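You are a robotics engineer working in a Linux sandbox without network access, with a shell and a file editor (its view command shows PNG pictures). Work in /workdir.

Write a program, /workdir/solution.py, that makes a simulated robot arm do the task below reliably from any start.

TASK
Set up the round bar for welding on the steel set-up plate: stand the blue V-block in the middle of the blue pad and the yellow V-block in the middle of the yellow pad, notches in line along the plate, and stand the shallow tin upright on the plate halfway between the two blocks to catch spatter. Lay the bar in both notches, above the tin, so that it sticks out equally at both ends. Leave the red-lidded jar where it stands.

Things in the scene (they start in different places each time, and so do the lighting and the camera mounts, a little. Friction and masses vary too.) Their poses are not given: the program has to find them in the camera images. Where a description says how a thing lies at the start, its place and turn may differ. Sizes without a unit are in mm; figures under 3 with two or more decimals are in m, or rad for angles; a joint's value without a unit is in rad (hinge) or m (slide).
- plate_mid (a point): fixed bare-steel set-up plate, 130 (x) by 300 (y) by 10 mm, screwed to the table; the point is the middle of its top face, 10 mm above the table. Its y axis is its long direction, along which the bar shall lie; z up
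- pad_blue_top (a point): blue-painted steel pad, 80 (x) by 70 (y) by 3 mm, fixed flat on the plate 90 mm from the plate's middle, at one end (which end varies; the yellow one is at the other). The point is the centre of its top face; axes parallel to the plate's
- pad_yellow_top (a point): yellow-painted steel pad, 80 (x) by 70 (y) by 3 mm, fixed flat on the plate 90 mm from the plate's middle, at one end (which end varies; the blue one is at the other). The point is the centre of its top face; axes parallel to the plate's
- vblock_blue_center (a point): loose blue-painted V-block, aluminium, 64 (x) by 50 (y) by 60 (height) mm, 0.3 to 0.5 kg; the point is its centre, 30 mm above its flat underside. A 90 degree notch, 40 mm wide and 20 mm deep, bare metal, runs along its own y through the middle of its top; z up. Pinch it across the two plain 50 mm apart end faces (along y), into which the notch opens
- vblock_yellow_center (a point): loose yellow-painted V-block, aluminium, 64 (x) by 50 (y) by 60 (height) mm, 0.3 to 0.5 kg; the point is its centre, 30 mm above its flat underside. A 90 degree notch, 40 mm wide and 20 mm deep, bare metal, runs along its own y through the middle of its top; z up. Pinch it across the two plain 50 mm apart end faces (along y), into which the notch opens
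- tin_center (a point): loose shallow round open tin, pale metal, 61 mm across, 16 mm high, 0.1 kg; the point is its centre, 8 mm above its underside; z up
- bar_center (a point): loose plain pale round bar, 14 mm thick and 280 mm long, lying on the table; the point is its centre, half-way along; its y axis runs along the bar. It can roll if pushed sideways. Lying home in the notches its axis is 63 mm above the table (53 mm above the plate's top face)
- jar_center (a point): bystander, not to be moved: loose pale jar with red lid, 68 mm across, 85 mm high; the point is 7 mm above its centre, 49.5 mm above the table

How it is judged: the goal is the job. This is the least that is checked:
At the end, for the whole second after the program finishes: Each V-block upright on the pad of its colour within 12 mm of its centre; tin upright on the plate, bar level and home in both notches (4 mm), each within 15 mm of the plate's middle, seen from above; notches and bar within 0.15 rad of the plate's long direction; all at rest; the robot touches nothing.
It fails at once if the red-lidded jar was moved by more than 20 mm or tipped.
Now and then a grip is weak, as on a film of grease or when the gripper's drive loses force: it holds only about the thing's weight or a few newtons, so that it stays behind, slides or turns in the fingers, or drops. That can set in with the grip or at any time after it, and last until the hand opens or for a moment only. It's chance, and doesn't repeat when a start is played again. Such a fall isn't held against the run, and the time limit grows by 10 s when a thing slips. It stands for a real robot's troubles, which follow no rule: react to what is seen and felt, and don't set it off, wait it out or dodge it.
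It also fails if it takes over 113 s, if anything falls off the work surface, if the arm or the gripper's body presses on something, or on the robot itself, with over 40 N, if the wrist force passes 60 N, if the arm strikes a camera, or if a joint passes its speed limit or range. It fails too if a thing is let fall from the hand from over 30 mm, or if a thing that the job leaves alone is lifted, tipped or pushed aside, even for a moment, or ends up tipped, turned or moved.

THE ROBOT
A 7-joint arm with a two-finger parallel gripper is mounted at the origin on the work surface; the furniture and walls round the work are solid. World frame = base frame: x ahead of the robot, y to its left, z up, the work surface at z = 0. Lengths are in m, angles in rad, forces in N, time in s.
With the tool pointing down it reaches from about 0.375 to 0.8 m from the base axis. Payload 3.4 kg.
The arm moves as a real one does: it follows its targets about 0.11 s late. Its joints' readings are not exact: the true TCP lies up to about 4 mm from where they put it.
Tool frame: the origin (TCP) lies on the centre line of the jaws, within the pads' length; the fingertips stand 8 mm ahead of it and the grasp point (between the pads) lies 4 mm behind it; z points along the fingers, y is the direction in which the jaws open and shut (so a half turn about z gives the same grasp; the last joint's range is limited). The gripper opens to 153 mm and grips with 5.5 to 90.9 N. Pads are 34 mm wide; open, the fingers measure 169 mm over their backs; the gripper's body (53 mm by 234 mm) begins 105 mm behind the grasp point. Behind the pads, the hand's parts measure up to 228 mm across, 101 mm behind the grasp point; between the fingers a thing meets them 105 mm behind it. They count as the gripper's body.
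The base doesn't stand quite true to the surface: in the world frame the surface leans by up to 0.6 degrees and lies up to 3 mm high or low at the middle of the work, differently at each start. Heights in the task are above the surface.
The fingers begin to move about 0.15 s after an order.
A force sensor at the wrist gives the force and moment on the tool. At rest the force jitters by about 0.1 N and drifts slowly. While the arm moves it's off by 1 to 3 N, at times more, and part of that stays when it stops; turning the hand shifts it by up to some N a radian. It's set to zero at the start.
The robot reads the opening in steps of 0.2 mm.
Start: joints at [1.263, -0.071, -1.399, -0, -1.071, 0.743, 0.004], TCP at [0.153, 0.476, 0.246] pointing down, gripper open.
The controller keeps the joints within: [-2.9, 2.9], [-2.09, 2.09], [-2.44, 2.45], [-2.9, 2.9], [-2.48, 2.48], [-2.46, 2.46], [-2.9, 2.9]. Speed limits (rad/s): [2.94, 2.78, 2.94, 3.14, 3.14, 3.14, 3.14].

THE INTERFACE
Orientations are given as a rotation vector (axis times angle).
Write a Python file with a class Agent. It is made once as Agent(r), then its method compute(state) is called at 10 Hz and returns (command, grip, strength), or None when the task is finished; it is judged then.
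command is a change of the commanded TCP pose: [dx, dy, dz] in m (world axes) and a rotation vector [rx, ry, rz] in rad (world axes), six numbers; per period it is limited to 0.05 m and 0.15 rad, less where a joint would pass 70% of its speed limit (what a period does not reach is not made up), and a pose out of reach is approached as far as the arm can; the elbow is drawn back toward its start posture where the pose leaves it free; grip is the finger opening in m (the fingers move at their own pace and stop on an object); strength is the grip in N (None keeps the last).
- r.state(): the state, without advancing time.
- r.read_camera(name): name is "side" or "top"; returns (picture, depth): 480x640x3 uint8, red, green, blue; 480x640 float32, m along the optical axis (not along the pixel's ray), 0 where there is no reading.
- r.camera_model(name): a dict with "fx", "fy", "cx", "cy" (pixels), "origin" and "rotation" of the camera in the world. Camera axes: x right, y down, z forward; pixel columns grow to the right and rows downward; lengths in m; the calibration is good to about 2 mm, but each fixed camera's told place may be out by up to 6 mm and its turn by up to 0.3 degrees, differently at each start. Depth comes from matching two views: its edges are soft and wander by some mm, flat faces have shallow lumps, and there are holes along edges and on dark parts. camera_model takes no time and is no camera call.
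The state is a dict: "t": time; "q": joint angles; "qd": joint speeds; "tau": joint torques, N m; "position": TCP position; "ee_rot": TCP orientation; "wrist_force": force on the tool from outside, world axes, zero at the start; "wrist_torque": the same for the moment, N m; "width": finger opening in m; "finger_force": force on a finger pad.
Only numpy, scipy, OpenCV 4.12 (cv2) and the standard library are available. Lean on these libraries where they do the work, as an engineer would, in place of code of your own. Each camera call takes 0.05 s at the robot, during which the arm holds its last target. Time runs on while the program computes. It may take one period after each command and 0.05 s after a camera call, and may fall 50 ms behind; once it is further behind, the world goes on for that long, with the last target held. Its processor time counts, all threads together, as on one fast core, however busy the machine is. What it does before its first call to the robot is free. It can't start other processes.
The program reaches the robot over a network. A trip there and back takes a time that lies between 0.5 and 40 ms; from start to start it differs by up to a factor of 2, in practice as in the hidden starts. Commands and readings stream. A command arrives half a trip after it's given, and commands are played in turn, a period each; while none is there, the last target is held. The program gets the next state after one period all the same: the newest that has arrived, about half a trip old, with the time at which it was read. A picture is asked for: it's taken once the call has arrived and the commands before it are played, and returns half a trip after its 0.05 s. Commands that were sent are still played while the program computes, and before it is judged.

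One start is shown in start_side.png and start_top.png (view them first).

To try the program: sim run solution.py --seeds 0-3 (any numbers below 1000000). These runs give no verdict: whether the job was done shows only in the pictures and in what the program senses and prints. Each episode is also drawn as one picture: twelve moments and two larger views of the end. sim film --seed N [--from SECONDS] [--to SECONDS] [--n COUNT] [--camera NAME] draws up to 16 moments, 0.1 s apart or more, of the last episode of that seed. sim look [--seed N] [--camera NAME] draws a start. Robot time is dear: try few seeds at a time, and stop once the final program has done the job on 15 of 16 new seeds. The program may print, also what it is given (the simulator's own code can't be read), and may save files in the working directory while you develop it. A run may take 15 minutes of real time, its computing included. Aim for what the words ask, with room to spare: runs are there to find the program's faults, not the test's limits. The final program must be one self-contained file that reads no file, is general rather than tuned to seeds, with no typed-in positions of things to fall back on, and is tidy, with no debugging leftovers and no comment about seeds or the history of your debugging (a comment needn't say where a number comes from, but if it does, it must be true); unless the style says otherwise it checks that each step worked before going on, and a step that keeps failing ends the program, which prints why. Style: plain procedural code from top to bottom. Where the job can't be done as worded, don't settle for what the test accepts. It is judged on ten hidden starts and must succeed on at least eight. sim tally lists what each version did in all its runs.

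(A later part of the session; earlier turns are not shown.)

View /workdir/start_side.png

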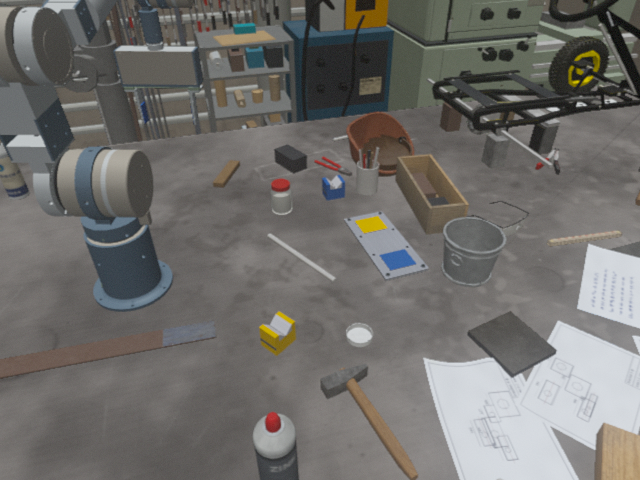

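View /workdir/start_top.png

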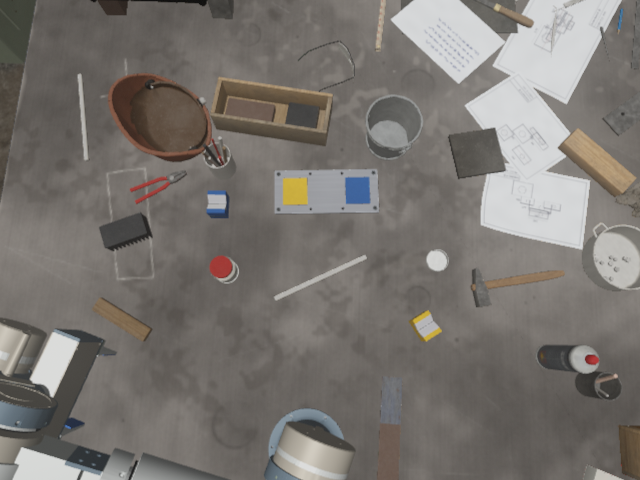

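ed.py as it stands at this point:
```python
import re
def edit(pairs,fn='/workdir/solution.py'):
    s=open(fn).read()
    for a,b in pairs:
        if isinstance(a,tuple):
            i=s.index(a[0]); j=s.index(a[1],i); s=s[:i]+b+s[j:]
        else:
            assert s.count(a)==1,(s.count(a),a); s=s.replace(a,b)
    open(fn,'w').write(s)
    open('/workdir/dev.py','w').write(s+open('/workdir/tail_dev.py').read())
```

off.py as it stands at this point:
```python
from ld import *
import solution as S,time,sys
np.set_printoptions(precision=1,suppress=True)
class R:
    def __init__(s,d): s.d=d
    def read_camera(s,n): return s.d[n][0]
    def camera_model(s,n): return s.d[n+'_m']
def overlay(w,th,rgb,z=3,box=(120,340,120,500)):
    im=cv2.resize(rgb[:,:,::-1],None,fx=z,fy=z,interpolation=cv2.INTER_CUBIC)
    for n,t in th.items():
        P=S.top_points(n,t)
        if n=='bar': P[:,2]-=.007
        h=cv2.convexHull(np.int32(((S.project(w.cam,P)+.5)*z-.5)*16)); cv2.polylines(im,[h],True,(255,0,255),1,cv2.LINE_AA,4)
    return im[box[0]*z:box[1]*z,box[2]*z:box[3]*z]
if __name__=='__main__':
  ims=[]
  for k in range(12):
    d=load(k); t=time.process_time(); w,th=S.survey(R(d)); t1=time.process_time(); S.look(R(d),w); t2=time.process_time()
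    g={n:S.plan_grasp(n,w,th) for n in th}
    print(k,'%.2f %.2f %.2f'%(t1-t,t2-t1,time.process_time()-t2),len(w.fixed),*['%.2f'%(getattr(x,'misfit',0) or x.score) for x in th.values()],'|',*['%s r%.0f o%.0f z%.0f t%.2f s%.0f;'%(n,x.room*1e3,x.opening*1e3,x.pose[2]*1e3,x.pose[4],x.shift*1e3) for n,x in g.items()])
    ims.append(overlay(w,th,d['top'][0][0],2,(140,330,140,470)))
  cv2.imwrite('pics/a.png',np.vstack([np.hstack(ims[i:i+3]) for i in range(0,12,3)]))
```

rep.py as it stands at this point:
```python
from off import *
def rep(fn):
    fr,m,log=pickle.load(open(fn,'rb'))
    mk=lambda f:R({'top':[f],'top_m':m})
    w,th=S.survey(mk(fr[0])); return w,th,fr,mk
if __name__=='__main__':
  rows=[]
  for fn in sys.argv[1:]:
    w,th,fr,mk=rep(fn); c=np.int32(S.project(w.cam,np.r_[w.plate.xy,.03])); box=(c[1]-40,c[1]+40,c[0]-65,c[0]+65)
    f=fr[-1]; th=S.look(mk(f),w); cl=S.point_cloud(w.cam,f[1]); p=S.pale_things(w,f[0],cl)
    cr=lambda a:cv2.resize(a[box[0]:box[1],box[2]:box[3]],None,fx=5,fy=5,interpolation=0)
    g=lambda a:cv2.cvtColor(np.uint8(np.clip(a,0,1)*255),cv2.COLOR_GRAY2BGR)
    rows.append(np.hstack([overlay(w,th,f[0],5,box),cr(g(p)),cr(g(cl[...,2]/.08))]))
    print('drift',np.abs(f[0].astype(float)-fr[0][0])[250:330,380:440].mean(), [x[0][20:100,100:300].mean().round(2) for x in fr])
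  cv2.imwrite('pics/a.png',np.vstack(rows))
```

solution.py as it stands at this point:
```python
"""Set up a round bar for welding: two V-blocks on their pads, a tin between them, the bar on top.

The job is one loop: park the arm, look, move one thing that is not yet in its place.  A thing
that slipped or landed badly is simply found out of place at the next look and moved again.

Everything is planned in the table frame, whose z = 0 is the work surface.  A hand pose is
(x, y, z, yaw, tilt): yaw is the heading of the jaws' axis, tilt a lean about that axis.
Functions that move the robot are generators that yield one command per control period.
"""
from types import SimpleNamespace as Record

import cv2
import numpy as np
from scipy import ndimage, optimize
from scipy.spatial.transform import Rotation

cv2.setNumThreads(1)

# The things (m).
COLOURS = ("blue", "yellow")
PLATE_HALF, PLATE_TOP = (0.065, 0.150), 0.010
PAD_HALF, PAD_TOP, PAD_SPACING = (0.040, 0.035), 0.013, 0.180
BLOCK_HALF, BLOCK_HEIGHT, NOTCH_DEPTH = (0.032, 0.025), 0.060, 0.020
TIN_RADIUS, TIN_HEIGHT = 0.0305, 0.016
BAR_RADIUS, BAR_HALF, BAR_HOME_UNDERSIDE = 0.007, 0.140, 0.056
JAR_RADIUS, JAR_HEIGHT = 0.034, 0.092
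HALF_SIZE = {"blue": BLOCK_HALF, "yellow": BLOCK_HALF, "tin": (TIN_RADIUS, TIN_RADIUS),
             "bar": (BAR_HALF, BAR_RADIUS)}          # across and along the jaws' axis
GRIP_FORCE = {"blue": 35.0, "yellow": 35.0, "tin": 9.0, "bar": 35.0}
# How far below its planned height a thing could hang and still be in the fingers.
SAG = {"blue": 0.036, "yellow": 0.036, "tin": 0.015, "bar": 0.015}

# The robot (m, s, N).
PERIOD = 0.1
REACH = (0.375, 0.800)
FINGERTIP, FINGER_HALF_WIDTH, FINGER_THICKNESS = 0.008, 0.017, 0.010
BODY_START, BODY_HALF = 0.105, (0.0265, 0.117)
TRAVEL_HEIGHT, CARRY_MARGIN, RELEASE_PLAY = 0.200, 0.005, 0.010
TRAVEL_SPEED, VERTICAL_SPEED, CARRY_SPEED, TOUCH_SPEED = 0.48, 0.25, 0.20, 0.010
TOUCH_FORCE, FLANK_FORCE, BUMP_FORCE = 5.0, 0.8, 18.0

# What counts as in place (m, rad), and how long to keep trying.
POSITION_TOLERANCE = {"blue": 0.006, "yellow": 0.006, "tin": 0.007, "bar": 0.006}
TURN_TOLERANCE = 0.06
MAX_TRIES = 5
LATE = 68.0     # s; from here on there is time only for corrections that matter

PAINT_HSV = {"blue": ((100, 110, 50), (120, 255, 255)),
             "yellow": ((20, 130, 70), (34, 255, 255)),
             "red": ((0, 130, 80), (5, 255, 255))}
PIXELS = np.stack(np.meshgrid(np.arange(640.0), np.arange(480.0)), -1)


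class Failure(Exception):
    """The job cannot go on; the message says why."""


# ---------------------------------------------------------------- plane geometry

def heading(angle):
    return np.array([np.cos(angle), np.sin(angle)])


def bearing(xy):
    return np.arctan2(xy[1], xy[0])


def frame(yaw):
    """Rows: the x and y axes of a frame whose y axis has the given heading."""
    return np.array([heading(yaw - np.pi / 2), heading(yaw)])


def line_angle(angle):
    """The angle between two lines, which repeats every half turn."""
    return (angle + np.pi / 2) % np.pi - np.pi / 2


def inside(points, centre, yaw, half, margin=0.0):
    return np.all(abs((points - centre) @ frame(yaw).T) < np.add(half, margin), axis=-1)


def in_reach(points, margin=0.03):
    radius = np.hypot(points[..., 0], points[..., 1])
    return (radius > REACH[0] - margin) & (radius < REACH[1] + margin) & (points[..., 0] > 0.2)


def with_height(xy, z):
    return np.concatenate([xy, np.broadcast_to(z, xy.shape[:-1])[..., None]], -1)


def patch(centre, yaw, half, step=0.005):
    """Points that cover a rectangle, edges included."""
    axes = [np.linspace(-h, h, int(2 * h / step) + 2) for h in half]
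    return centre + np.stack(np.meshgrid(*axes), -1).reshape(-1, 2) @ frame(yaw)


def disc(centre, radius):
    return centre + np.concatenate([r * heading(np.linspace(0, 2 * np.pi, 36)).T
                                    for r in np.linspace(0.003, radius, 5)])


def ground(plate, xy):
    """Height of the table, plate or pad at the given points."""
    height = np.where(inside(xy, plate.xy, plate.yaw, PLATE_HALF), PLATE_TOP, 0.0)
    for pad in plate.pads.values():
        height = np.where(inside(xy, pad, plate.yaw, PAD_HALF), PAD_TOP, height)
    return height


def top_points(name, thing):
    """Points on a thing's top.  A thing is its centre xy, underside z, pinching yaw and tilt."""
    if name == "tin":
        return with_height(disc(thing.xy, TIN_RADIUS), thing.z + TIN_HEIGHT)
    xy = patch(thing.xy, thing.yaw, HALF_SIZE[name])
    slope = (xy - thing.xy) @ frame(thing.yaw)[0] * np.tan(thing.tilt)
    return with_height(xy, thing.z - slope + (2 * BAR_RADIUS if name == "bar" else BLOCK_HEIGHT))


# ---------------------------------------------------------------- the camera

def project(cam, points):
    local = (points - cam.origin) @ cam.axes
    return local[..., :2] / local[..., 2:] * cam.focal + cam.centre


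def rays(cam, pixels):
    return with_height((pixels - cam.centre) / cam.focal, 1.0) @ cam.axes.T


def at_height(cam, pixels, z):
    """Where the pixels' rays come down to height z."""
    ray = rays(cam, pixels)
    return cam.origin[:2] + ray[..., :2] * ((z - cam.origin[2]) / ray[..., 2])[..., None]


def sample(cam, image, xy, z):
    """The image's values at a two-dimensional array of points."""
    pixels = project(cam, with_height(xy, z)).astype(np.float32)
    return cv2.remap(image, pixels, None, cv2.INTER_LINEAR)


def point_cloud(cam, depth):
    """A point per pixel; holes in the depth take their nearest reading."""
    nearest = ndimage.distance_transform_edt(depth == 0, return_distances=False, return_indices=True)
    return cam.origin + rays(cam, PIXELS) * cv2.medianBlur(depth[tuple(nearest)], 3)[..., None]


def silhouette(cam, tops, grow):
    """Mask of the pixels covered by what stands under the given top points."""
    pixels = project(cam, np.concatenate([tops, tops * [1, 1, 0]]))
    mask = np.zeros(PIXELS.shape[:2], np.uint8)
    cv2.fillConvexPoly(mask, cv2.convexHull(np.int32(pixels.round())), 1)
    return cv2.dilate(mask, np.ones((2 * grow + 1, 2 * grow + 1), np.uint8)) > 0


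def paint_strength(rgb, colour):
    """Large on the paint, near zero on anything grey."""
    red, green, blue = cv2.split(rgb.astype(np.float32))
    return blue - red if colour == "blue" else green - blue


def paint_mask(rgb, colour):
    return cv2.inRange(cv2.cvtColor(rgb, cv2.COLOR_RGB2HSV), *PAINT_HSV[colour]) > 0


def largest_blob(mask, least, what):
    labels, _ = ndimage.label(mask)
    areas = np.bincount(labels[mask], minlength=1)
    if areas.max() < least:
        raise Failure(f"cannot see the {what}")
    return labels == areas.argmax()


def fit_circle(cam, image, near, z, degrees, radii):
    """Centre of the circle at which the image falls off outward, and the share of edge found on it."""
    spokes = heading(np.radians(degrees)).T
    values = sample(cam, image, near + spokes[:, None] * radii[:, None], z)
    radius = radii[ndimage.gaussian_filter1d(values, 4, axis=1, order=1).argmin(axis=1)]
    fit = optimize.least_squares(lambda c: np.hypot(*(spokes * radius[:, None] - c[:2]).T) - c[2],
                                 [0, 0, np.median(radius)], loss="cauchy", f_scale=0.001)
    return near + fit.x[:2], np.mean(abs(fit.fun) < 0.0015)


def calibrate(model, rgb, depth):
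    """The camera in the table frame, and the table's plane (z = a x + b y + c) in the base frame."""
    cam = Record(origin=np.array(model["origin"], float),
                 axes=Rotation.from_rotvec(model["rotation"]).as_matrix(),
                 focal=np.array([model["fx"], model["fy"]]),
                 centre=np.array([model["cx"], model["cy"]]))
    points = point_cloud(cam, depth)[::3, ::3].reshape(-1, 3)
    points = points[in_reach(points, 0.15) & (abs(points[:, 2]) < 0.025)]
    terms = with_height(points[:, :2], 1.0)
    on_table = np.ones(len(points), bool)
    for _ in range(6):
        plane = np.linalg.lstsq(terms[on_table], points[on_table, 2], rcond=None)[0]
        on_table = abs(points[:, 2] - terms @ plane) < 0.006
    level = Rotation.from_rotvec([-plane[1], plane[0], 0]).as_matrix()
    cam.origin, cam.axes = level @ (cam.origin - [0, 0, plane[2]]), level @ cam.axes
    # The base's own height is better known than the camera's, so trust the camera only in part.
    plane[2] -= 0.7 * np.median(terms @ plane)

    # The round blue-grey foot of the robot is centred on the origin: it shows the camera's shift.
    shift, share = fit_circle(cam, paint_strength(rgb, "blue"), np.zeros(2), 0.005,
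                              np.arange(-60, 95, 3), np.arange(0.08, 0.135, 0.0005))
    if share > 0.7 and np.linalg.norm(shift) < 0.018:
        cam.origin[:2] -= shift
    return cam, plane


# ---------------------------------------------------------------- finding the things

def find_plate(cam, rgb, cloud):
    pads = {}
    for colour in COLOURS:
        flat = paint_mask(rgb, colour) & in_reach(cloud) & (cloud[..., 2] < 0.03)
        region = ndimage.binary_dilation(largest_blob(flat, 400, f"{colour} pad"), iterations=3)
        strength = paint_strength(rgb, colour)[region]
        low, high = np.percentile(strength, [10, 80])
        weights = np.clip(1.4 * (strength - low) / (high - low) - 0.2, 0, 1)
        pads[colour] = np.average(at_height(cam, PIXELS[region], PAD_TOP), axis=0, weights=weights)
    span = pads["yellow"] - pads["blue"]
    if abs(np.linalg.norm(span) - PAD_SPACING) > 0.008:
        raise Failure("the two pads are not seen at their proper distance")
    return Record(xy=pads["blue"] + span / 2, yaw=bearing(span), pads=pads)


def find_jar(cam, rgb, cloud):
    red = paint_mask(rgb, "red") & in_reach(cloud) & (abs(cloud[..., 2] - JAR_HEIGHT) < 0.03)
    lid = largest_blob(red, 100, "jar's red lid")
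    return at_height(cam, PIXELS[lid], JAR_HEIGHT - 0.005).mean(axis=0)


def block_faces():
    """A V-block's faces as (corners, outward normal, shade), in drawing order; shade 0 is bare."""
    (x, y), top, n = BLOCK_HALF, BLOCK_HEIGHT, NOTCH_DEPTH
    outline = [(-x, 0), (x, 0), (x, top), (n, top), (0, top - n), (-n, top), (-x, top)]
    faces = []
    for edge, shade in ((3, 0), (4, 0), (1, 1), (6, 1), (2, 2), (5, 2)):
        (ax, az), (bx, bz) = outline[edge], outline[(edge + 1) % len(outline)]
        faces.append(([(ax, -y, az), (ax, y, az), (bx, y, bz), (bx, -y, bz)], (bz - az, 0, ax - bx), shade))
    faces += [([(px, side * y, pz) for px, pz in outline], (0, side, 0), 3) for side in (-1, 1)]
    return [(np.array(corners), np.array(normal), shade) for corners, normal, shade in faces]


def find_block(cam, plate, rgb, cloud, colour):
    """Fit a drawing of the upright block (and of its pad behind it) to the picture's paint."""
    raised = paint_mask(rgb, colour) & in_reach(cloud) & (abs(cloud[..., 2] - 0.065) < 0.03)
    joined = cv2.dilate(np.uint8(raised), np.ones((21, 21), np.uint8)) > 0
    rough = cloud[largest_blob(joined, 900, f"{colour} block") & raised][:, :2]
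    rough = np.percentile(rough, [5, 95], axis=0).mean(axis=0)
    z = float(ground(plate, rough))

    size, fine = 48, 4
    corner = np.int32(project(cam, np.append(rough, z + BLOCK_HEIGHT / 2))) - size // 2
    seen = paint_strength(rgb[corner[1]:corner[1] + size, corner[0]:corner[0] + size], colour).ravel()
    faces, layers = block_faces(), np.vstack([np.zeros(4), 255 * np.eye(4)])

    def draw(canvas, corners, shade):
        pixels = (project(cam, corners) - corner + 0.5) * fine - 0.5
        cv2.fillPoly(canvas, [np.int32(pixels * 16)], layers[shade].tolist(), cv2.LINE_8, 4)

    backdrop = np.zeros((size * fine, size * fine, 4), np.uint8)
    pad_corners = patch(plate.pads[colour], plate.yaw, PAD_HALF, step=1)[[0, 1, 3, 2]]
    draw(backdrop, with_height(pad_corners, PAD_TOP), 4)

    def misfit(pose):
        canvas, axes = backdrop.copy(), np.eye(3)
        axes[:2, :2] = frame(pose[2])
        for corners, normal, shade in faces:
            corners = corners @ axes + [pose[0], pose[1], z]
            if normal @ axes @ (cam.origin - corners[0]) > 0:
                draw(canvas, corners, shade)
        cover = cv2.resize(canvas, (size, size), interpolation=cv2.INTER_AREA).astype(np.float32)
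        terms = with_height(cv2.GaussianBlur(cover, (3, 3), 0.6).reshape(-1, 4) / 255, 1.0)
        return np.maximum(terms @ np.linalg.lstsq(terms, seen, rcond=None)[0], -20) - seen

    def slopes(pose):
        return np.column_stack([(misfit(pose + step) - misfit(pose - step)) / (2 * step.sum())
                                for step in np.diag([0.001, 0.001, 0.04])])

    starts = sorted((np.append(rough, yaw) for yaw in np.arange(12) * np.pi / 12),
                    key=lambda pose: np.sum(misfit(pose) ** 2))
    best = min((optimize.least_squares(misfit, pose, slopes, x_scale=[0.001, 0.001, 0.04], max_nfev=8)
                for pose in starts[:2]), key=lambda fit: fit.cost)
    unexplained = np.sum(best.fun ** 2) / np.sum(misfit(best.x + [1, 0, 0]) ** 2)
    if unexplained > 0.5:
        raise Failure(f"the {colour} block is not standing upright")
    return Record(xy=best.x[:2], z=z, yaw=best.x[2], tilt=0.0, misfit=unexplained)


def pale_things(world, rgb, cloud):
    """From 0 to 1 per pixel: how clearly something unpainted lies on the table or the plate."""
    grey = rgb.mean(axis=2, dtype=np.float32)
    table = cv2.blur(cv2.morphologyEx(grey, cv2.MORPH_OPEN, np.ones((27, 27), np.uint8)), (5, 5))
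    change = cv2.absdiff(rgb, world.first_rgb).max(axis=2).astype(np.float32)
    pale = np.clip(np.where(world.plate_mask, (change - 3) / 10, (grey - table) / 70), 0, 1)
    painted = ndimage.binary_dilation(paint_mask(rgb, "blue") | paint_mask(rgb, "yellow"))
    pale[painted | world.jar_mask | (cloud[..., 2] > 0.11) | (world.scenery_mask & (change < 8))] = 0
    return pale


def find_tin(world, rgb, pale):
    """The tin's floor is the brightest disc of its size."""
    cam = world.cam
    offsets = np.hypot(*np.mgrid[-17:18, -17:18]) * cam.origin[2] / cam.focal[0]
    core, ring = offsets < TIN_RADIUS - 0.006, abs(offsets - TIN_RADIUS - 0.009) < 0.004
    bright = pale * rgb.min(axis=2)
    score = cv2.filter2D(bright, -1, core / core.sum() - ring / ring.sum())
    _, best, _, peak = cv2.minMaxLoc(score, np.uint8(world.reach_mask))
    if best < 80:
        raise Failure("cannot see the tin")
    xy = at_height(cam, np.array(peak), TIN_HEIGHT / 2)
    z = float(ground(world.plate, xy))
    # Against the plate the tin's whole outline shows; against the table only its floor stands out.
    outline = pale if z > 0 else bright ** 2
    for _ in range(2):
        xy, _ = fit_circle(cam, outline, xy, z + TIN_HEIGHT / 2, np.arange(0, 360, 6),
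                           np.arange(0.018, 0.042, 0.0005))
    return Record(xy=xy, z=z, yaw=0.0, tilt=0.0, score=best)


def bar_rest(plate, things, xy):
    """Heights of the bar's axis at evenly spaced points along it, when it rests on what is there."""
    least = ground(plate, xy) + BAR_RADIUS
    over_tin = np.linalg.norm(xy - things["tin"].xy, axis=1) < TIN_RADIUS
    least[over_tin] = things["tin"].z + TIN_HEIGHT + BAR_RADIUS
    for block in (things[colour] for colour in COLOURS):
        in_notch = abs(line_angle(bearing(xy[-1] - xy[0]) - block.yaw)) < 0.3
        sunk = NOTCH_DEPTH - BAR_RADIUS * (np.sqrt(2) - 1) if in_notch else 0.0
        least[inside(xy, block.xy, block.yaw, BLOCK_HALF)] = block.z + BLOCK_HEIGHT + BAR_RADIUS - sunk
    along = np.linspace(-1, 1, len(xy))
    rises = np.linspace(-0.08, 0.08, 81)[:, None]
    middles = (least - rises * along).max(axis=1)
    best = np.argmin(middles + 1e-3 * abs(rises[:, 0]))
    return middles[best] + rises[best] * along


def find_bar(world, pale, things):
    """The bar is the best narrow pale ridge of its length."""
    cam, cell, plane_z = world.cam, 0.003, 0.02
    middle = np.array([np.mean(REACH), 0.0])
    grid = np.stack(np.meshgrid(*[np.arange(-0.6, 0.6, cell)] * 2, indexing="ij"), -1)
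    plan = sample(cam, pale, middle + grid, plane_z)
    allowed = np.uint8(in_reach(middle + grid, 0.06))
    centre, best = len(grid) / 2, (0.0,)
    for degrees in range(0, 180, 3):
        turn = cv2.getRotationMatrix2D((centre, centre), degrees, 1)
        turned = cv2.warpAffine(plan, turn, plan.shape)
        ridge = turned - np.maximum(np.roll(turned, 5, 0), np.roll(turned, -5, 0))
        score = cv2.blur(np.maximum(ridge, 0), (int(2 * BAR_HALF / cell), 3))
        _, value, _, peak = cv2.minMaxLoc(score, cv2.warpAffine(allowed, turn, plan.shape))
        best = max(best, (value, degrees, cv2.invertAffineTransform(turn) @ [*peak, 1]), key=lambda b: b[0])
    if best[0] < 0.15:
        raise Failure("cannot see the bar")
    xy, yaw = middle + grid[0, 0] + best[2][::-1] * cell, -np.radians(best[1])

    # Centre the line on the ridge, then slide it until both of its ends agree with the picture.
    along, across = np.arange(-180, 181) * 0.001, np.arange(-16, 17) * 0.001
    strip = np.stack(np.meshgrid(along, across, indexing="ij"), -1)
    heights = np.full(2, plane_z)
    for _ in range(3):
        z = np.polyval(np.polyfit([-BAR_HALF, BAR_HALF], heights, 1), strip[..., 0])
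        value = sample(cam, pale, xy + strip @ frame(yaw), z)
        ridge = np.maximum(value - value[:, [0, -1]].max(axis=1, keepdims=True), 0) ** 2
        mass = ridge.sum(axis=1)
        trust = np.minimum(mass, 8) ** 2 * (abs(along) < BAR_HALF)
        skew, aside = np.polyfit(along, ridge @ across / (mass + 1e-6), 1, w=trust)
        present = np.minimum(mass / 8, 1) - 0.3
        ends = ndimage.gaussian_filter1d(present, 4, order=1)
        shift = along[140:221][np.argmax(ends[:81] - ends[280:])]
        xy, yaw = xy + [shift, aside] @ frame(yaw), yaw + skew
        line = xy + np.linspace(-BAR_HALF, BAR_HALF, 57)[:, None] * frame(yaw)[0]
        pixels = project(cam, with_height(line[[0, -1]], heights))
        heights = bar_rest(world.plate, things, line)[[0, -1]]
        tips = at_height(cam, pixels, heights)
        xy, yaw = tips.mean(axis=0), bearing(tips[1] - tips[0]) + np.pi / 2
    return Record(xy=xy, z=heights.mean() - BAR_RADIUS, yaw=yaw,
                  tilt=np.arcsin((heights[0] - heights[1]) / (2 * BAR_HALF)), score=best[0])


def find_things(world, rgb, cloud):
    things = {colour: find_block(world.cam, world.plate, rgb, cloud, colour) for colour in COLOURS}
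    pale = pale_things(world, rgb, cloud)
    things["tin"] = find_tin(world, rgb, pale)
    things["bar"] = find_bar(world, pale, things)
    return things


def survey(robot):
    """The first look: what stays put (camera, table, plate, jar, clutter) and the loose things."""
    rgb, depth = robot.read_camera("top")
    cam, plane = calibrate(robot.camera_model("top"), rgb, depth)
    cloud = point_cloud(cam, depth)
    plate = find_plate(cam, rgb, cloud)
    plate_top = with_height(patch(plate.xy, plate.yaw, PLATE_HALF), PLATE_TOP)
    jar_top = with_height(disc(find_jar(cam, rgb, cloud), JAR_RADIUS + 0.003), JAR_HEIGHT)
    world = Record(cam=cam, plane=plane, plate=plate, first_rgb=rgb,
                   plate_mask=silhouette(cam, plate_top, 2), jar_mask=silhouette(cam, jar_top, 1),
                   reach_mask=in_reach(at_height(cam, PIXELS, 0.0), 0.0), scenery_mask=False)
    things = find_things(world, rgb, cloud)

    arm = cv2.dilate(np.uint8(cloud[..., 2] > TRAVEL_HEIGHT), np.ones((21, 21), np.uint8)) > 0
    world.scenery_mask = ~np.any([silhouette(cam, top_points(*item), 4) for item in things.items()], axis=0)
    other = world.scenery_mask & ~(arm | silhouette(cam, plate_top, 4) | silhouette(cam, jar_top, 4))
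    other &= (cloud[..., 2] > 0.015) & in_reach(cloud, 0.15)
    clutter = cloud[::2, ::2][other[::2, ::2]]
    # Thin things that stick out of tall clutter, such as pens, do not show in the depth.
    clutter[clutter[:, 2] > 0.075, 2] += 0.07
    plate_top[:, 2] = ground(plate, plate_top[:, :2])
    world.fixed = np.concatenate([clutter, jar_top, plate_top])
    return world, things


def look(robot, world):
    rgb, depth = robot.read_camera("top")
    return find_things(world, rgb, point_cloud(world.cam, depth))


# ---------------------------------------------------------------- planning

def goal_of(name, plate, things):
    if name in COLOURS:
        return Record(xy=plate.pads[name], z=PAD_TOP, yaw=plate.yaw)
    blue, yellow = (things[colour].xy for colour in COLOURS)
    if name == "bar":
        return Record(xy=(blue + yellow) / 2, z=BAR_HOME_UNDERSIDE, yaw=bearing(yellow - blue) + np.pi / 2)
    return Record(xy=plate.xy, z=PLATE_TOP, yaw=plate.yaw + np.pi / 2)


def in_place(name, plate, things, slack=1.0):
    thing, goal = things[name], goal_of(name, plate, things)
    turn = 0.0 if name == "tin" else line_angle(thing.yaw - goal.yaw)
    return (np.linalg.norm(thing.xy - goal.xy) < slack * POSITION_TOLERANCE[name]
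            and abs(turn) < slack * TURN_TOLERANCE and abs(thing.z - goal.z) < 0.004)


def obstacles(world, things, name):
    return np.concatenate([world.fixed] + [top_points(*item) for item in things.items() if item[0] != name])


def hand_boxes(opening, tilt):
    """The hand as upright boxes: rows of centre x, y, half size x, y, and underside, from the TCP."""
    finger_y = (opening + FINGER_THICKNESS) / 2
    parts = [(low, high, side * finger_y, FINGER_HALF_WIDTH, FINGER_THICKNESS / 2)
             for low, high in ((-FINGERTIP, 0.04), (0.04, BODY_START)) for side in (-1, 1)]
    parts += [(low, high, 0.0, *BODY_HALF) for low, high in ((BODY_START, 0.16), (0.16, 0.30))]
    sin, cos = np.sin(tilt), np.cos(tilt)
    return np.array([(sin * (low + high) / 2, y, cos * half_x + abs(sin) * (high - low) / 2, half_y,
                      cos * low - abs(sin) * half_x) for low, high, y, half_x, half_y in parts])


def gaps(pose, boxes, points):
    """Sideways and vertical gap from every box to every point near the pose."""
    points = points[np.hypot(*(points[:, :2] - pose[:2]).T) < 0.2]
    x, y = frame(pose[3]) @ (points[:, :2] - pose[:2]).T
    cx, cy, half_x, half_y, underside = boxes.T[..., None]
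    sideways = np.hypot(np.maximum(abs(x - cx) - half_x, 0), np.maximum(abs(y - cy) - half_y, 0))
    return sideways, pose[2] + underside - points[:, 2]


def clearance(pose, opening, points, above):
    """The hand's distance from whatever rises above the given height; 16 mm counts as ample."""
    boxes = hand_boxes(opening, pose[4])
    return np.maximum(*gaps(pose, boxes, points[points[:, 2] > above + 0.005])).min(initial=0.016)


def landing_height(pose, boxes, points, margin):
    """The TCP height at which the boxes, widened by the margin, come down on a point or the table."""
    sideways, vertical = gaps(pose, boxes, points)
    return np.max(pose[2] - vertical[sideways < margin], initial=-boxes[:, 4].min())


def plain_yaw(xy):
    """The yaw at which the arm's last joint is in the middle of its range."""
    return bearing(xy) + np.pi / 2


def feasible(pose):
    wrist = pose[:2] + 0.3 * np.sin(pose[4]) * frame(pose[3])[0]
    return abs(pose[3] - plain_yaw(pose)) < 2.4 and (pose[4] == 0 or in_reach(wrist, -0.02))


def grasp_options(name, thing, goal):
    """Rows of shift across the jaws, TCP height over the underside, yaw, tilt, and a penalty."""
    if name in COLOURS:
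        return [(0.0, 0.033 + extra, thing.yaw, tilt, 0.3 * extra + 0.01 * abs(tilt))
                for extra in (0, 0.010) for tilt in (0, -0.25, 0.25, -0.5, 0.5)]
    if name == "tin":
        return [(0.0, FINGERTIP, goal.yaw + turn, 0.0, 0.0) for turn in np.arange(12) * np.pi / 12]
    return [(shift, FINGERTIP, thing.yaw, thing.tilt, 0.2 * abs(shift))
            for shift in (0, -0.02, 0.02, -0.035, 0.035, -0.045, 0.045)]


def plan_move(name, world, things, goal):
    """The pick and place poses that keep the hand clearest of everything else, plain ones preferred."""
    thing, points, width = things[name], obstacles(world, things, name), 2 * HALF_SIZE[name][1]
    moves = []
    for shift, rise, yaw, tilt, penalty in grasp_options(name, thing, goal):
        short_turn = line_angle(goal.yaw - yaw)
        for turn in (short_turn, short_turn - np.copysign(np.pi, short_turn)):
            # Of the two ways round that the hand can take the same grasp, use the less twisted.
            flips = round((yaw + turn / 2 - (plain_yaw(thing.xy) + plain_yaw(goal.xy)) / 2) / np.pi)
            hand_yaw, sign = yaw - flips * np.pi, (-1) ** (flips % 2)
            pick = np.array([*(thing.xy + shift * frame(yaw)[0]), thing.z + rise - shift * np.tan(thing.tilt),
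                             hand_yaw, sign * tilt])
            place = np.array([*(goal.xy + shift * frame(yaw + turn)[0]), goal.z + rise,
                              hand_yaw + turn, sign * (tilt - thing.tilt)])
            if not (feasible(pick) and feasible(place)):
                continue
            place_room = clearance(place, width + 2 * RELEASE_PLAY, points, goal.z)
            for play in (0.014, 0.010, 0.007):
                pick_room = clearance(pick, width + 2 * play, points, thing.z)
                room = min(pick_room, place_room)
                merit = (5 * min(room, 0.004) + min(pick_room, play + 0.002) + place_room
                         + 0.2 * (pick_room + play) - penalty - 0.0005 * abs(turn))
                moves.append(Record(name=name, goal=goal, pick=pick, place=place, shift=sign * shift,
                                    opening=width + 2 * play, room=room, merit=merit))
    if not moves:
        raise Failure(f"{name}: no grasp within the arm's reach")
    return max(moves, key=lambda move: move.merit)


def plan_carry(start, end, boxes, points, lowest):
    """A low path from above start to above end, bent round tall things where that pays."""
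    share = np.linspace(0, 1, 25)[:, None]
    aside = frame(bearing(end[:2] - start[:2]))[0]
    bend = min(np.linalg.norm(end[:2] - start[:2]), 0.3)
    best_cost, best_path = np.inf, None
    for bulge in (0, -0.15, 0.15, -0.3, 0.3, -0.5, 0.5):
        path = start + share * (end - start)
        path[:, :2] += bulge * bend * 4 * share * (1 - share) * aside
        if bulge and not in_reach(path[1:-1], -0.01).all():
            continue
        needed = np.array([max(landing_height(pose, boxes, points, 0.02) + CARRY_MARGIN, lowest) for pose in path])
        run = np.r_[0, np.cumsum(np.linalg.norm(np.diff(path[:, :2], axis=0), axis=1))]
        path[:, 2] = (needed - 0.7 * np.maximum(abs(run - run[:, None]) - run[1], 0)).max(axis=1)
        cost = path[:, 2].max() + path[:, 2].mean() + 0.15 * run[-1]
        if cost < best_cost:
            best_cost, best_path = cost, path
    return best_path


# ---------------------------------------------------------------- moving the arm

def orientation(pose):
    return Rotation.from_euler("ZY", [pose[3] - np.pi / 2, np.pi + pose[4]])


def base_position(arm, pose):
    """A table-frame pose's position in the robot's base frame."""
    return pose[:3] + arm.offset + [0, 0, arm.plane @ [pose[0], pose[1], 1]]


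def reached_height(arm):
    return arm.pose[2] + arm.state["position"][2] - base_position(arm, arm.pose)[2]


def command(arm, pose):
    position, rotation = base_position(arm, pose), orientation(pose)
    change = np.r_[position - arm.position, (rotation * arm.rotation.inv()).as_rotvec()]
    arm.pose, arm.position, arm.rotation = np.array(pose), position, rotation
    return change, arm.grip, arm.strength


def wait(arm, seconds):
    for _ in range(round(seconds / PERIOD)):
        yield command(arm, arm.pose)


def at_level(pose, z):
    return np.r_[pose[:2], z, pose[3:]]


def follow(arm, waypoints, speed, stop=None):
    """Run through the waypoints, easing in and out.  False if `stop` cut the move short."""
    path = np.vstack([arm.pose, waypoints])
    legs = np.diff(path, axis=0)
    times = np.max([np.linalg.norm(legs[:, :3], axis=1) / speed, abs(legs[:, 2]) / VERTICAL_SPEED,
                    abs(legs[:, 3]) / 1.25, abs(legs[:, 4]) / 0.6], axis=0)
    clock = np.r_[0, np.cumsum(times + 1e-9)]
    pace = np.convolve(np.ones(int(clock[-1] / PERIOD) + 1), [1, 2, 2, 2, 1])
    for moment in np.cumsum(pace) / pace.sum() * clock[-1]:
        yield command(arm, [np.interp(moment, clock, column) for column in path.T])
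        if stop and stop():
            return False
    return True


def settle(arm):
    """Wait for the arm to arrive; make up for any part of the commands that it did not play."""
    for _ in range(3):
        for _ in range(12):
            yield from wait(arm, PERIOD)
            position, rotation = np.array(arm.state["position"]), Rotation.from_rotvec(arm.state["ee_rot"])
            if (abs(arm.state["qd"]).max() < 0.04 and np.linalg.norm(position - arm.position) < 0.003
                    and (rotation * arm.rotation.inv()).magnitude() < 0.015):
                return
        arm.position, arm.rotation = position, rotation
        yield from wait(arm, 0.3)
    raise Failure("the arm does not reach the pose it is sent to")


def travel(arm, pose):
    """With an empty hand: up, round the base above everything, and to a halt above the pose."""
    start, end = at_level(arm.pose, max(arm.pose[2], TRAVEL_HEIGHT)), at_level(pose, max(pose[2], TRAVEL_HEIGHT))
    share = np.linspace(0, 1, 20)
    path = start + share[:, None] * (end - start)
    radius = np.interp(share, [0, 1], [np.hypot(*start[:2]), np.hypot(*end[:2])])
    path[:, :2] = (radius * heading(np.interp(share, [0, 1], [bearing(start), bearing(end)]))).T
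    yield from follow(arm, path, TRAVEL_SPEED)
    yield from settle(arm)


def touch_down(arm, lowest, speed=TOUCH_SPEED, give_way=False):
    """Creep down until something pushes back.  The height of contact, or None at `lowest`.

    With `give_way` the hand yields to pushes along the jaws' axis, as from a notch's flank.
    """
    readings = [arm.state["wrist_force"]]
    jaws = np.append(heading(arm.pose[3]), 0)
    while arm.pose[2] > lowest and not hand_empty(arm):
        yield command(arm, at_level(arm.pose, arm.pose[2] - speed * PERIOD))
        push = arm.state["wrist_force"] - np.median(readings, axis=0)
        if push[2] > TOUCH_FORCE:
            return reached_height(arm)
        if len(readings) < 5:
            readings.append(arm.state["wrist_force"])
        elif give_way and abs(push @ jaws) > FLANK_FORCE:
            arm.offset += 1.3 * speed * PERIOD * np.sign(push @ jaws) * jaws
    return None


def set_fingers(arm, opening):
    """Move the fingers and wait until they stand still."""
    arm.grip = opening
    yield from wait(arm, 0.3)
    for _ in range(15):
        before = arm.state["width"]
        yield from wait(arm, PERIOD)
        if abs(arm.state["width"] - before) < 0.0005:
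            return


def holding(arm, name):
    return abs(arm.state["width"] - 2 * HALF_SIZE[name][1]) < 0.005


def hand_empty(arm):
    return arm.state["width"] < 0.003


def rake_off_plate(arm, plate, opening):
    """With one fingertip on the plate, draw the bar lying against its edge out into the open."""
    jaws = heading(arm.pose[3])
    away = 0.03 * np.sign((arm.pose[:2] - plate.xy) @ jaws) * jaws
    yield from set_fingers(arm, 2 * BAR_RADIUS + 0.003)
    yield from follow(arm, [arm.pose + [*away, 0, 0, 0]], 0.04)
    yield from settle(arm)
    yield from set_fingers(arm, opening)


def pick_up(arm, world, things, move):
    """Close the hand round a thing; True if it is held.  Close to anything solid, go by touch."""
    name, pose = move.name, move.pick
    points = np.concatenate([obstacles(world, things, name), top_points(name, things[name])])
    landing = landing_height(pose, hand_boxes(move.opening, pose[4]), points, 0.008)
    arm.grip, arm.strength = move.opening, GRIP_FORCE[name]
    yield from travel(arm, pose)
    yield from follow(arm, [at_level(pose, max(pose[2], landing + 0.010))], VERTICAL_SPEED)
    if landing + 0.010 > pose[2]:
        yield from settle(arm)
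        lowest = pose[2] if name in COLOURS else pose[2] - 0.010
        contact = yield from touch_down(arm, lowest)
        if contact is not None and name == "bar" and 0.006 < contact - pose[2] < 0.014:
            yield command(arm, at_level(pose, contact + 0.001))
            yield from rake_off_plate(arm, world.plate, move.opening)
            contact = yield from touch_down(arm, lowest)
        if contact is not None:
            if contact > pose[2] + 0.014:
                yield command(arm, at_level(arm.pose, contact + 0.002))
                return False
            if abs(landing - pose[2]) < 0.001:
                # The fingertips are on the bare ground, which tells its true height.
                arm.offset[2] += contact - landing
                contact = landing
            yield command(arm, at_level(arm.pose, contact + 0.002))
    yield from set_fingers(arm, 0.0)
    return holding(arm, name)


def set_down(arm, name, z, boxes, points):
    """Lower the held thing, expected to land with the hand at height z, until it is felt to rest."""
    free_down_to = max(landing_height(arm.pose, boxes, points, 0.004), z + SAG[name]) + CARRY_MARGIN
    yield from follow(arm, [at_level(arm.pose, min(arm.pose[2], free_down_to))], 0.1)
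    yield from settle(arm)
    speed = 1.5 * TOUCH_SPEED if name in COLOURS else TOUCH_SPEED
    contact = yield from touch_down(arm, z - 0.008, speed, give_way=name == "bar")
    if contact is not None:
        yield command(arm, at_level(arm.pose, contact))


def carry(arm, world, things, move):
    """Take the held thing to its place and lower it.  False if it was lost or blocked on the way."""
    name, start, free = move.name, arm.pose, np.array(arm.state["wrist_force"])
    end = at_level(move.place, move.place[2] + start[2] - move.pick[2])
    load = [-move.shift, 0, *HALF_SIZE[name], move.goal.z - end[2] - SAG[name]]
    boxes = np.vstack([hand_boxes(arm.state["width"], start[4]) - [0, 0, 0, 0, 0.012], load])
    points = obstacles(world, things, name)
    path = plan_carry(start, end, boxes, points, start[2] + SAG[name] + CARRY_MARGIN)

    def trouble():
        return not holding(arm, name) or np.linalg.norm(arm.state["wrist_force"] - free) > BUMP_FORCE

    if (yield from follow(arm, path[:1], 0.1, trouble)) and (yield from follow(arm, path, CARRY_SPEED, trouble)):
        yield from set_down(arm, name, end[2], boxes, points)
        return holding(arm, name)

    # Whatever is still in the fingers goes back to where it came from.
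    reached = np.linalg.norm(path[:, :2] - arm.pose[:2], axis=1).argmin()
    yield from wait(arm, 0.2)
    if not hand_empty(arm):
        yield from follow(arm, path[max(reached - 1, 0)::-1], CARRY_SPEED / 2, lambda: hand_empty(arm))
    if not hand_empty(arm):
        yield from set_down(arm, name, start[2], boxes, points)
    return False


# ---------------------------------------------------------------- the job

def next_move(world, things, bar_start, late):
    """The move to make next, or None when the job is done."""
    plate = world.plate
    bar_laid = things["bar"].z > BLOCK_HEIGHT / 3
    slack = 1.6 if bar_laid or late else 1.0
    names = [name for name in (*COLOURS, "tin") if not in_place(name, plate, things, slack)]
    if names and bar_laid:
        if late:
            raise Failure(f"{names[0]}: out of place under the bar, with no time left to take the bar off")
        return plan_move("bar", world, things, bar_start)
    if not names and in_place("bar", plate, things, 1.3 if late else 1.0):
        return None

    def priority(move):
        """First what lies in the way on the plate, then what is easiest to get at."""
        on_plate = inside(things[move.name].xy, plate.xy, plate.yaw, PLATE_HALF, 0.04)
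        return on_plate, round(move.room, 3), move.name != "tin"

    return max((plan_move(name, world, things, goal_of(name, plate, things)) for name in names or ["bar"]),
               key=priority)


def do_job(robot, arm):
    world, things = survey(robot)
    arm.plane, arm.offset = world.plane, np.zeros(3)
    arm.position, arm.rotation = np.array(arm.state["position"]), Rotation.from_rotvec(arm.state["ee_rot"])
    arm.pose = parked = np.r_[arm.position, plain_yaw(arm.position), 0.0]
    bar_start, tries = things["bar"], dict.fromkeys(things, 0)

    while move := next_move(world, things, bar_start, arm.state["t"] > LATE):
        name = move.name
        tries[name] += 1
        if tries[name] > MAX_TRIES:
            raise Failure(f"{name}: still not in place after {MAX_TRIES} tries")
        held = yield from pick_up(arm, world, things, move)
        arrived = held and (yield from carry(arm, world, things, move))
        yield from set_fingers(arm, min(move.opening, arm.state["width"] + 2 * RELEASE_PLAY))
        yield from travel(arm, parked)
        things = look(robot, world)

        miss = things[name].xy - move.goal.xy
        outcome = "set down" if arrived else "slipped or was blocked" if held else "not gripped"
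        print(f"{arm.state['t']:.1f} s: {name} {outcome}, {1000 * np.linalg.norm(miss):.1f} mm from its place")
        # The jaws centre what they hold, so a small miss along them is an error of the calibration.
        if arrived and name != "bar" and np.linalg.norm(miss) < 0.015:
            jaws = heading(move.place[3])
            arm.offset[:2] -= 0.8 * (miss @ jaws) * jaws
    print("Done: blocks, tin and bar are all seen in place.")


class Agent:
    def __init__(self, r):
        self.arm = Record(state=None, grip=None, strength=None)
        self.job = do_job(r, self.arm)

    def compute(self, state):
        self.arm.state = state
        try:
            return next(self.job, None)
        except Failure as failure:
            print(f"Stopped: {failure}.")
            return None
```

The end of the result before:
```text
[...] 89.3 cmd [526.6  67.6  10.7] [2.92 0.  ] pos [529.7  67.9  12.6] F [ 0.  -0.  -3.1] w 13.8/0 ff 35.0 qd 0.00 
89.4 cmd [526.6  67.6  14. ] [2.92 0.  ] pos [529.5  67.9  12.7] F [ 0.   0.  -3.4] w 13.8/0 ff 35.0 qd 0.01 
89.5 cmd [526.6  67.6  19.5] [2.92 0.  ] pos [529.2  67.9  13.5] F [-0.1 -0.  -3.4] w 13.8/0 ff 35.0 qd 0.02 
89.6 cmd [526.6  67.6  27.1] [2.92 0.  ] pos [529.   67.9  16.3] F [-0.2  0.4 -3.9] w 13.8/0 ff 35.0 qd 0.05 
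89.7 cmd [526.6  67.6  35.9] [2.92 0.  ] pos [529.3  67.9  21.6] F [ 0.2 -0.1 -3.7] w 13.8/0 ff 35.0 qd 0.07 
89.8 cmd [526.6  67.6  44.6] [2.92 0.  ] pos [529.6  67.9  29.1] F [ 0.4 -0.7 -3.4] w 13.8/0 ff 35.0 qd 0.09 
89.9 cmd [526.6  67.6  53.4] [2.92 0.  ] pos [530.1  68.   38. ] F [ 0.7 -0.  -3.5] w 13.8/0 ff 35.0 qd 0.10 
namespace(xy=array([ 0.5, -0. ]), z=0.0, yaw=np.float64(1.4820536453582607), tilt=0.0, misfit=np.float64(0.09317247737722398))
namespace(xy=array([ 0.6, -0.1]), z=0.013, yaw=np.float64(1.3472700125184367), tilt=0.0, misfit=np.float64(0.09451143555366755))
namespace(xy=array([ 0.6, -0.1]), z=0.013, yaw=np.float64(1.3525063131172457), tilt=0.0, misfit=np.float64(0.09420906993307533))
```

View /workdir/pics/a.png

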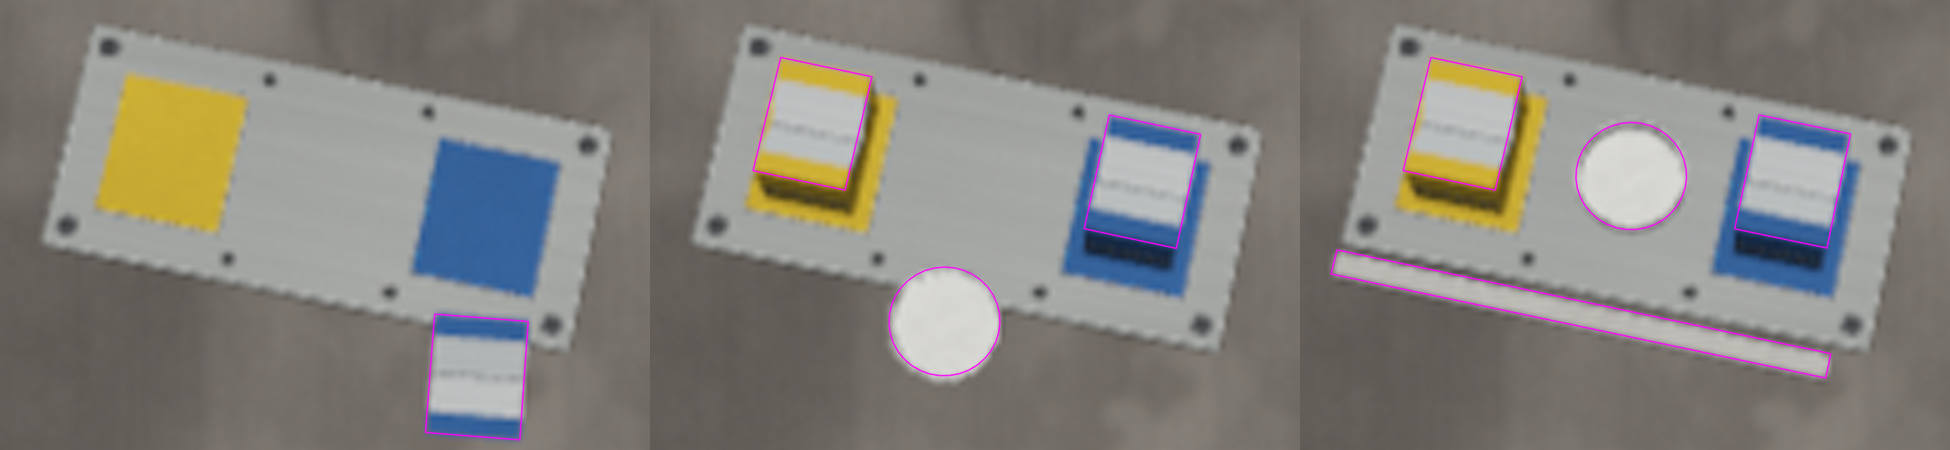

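```bash
cd /workdir; cat > e6.py <<'E'
from ed import edit
edit([
("    grey = rgb.mean(axis=2, dtype=np.float32)\n","    grey = rgb.mean(axis=2, dtype=np.float32)\n    grey[world.plate_mask] = np.median(grey[world.reach_mask])\n"),
(('''    arm.grip, arm.strength = move.opening''','''        yield from settle(arm)
        lowest'''),'''    creep_from = max(landing + 0.010, pose[2] if name in COLOURS else pose[2] + TIN_HEIGHT + 0.005)
    arm.grip, arm.strength = move.opening, GRIP_FORCE[name]
    yield from travel(arm, pose)
    yield from follow(arm, [at_level(pose, creep_from)], VERTICAL_SPEED)
    if creep_from > pose[2]:
'''),
])
E
python3 e6.py
cat > tail_tip.py <<'E'
_nm=next_move
def next_move(world,things,bar_start,late):
    t=things['blue']; m=plan_move('blue',world,things,Record(xy=np.array([.5,-.25]),z=0.003,yaw=0.0))
    m.pick[4]=.7; m.place[4]=-.8; return m
_fb=find_block
def find_block(*a):
    try: return _fb(*a)
    except Failure as f:
        import sys; print(sys.exc_info()[2].tb_next.tb_frame.f_locals.get('unexplained')); raise
TMAX=20
E
cat dev.py tail_tip.py > scC.py; sim run scC.py --seeds 2; python3 - <<'E'
from rep import *
for fn in ('runs/18481440.pkl','runs/18401268.pkl'):
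    w,th,fr,mk=rep(fn); print([round(S.look(mk(f),w)['bar'].score,2) for f in fr])
fr,m,log=pickle.load(open(sorted(glob.glob('runs/*.pkl'))[-1],'rb'))
cv2.imwrite('pics/a.png',cv2.resize(fr[-1][0][150:320,200:480,::-1],None,fx=4,fy=4))
E
```

View /workdir/pics/a.png

```text
seed 2: ran (7.82 s, 0.34 s of it while the program computed)
  peaks (forces smoothed over 0.04 s; joint_speed as a share of its limit): {'wrist_N': 2.82, 'joint_speed': 0.68}
  printed:
    Stopped: the arm does not reach the pose it is sent to.
    /workdir/runs/18522176.pkl offset [0. 0. 0.]
seed 2 drawn, picture: /workdir/pics/film_29_2.png
1 run
[0.77, 0.76, 0.76, 0.77, 0.77, 0.77, 0.96, 0.36]
[0.69, 0.69, 0.69, 0.69, 0.72, 0.57, 0.57, 0.57, 0.29]
```

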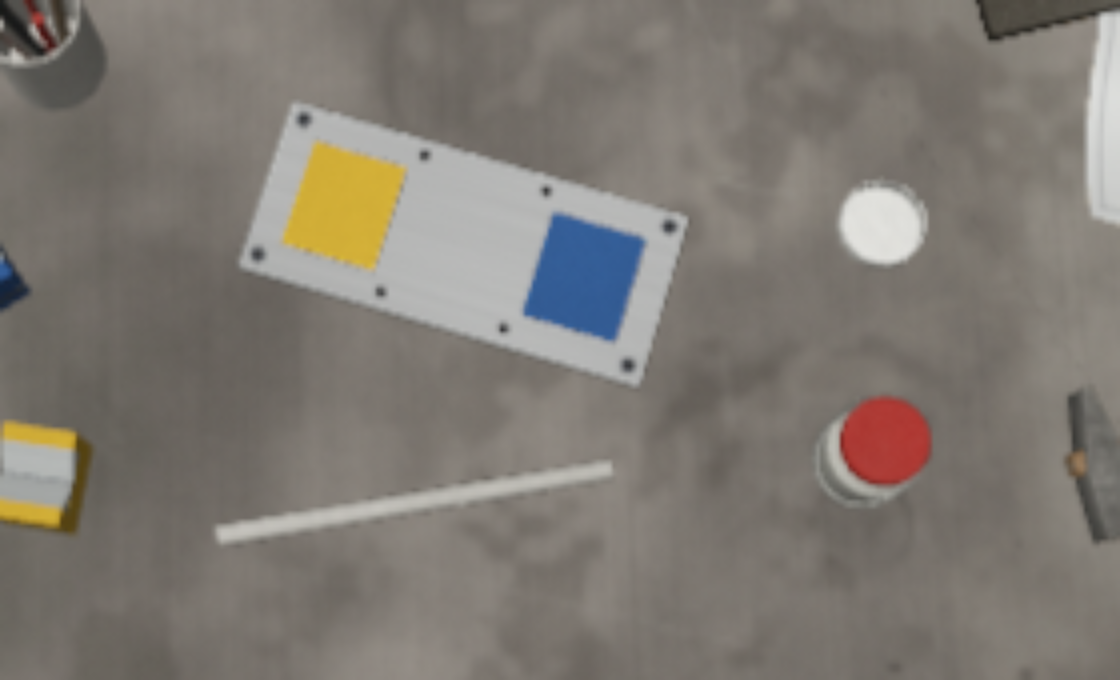

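```bash
cd /workdir; python3 - <<'E'
from off import *
import re
src=open('solution.py').read().replace("if unexplained > 0.5:","if False:"); ns={}; exec(src,ns)
d=load(2); w,th=S.survey(R(d)); rgb0,dep0=d['top'][0]
faces=S.block_faces()+[(np.array([(-.032,-.025,0),(.032,-.025,0),(.032,.025,0),(-.032,.025,0)]),np.array([0,0,-1.]),2)]
for name,rv in dict(up=[0,0,0],side=[0,np.pi/2,0],end=[np.pi/2,0,0],down=[np.pi,0,0]).items():
  out=[]
  for xy,z in (((.5,-.1),0),((.55,.22),0),(w.plate.pads['blue'],.013)):
    for yaw in (0,.9,2,3.5,5):
      rgb=rgb0.copy(); cl=S.point_cloud(w.cam,dep0); m=S.silhouette(w.cam,S.top_points('blue',th['blue']),5); rgb[m]=115; cl[m,2]=0
      M=(Rot.from_euler('z',yaw)*Rot.from_rotvec(rv)).as_matrix(); allp=np.vstack([f[0] for f in faces])@M.T; off=np.r_[xy,z]-np.r_[allp[:,:2].mean(0),allp[:,2].min()]
      big=cv2.resize(rgb,None,fx=4,fy=4); mk=np.zeros((480,640),np.uint8)
      for c,n,sh in faces:
        P=c@M.T+off; N=M@n/np.linalg.norm(n)
        if N@(w.cam.origin-P[0])>0:
          col=np.array((45,95,170) if sh else (200,200,200))*(.45+.55*max(N[2],0)); px=S.project(w.cam,P)
          cv2.fillPoly(big,[np.int32((px+.5)*4)],col.tolist()); 
          if N[2]>.5: cv2.fillPoly(mk,[np.int32(px)],1)
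      rgb=cv2.resize(big,(640,480),interpolation=cv2.INTER_AREA); zt=allp[:,2].max()+off[2]; cl[mk>0]=S.with_height(S.at_height(w.cam,S.PIXELS[mk>0],zt),zt)
      try: out.append('%.2f'%ns['find_block'](w.cam,w.plate,rgb,cl,'blue').misfit)
      except Exception as e: out.append(str(e)[:10])
  print(name,*out)
E
```

```text
up 0.04 0.04 0.04 0.04 0.04 0.02 0.03 0.03 0.02 0.03 0.05 0.05 0.05 0.05 0.05
side 0.66 0.69 0.72 0.75 0.66 0.70 0.65 0.68 0.67 0.69 6.53 2.91 1.76 1.58 2.86
end 0.57 0.52 0.54 0.67 0.68 0.63 0.59 0.54 0.55 0.63 2.16 4.10 2.95 1.51 1.38
down 0.62 0.61 0.63 0.62 0.61 0.62 0.59 0.63 0.59 0.62 3.05 3.58 2.81 2.91 2.90
```

```bash
cd /workdir; cp solution.py prev.py; cat > e7.py <<'E'
from ed import edit
edit([
("np.maximum(terms @ np.linalg.lstsq(terms, seen, rcond=None)[0], -20) - seen","terms @ np.linalg.lstsq(terms, seen, rcond=None)[0] - seen"),
('''    unexplained = np.sum(best.fun ** 2) / np.sum(misfit(best.x + [1, 0, 0]) ** 2)
    if unexplained > 0.5:
''','''    without_block = misfit(best.x + [1, 0, 0])
    if np.sum(best.fun ** 2) > 0.45 * np.sum(without_block ** 2):
'''),
(", misfit=unexplained)",")"),
(", score=best)",")"),
(", score=best[0])",")"),
(("    centre, best = len(grid) / 2","    # Centre the line"),'''    centre, best = len(grid) / 2, 0.0
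    for degrees in range(0, 180, 3):
        turn = cv2.getRotationMatrix2D((centre, centre), degrees, 1)
        turned = cv2.warpAffine(plan, turn, plan.shape)
        ridge = turned - np.maximum(np.roll(turned, 5, 0), np.roll(turned, -5, 0))
        score = cv2.blur(np.maximum(ridge, 0), (int(2 * BAR_HALF / cell), 3))
        _, value, _, peak = cv2.minMaxLoc(score, cv2.warpAffine(allowed, turn, plan.shape))
        if value > best:
            column, row = cv2.invertAffineTransform(turn) @ [*peak, 1]
            best, xy, yaw = value, middle + grid[0, 0] + [row * cell, column * cell], -np.radians(degrees)
    if best < 0.15:
        raise Failure("cannot see the bar")

'''),
(("    # Centre the line","    return Record(xy=xy, z=heights"),'''    # Centre the line on the ridge, slide it until both ends agree with the picture, and allow for
    # the parallax of the heights at which it must then be resting.
    along, across, span = np.arange(-180, 181) * 0.001, np.arange(-16, 17) * 0.001, round(2000 * BAR_HALF)
    strip = np.stack(np.meshgrid(along, across, indexing="ij"), -1)
    heights = np.full(2, plane_z)
    for _ in range(3):
        z = np.polyval(np.polyfit([-BAR_HALF, BAR_HALF], heights, 1), strip[..., 0])
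        value = sample(cam, pale, xy + strip @ frame(yaw), z)
        ridge = np.maximum(value - value[:, [0, -1]].max(axis=1, keepdims=True), 0) ** 2
        mass = ridge.sum(axis=1)
        present = np.minimum(mass / 8, 1)
        skew, aside = np.polyfit(along, ridge @ across / (mass + 1e-6), 1, w=present ** 2 * (abs(along) < BAR_HALF))
        steps = ndimage.gaussian_filter1d(present, 4, order=1)
        shift = along[np.argmax(steps[:-span] - steps[span:])] + BAR_HALF
        xy, yaw = xy + [shift, aside] @ frame(yaw), yaw + skew
        line = xy + np.linspace(-BAR_HALF, BAR_HALF, 57)[:, None] * frame(yaw)[0]
        pixels = project(cam, with_height(line[[0, -1]], heights))
        heights = bar_rest(world.plate, things, line)[[0, -1]]
        tips = at_height(cam, pixels, heights)
        xy, yaw = tips.mean(axis=0), bearing(tips[1] - tips[0]) + np.pi / 2
'''),
])
E
python3 e7.py; python3 - <<'E'
from rep import *
import prev
mx=0
for fn in sorted(glob.glob('runs/*.pkl')):
    w,th,fr,mk=rep(fn)
    for f in fr:
        a=S.look(mk(f),w); b=prev.look(mk(f),w)
        mx=max(mx,*[np.linalg.norm(a[n].xy-b[n].xy) for n in a],*[abs(S.line_angle(a[n].yaw-b[n].yaw))*.03 for n in a])
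print(mx)
E
sim run solution.py --seeds 100-103; awk 'length>120' solution.py
```

```text
0.0001753440650763053
seed 100: ran (68.22 s, 1.29 s of it while the program computed)
  peaks (forces smoothed over 0.04 s; joint_speed as a share of its limit): {'wrist_N': 19.37, 'joint_speed': 0.36}
  printed:
    14.7 s: blue set down, 4.2 mm from its place
    30.1 s: yellow set down, 3.5 mm from its place
    48.7 s: tin set down, 2.3 mm from its place
    66.6 s: bar set down, 2.8 mm from its place
    Done: blocks, tin and bar are all seen in place.
seed 101: ran (63.54 s, 1.31 s of it while the program computed)
  peaks (forces smoothed over 0.04 s; joint_speed as a share of its limit): {'wrist_N': 19.39, 'joint_speed': 0.36}
  printed:
    14.6 s: blue set down, 3.7 mm from its place
    27.2 s: yellow set down, 0.9 mm from its place
    45.3 s: tin set down, 2.2 mm from its place
    62.0 s: bar set down, 1.7 mm from its place
    Done: blocks, tin and bar are all seen in place.
seed 102: ran (64.38 s, 1.29 s of it while the program computed)
  peaks (forces smoothed over 0.04 s; joint_speed as a share of its limit): {'wrist_N': 24.77, 'joint_speed': 0.33}
  printed:
    13.4 s: blue set down, 2.0 mm from its place
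    27.6 s: yellow set down, 1.1 mm from its place
    44.8 s: tin set down, 0.6 mm from its place
    62.8 s: bar set down, 2.5 mm from its place
    Done: blocks, tin and bar are all seen in place.
seed 103: ran (71.7 s, 1.52 s of it while the program computed)
  peaks (forces smoothed over 0.04 s; joint_speed as a share of its limit): {'wrist_N': 21.85, 'joint_speed': 0.35}
  printed:
    12.4 s: blue set down, 2.0 mm from its place
    21.2 s: yellow slipped or was blocked, 230.3 mm from its place
    35.1 s: yellow set down, 1.0 mm from its place
    53.0 s: tin set down, 2.7 mm from its place
    70.1 s: bar set down, 2.3 mm from its place
    Done: blocks, tin and bar are all seen in place.
seed 100 drawn, picture: /workdir/pics/film_33_100.png
seed 101 drawn, picture: /workdir/pics/film_33_101.png
seed 102 drawn, picture: /workdir/pics/film_33_102.png
seed 103 drawn, picture: /workdir/pics/film_33_103.png
4 run
```

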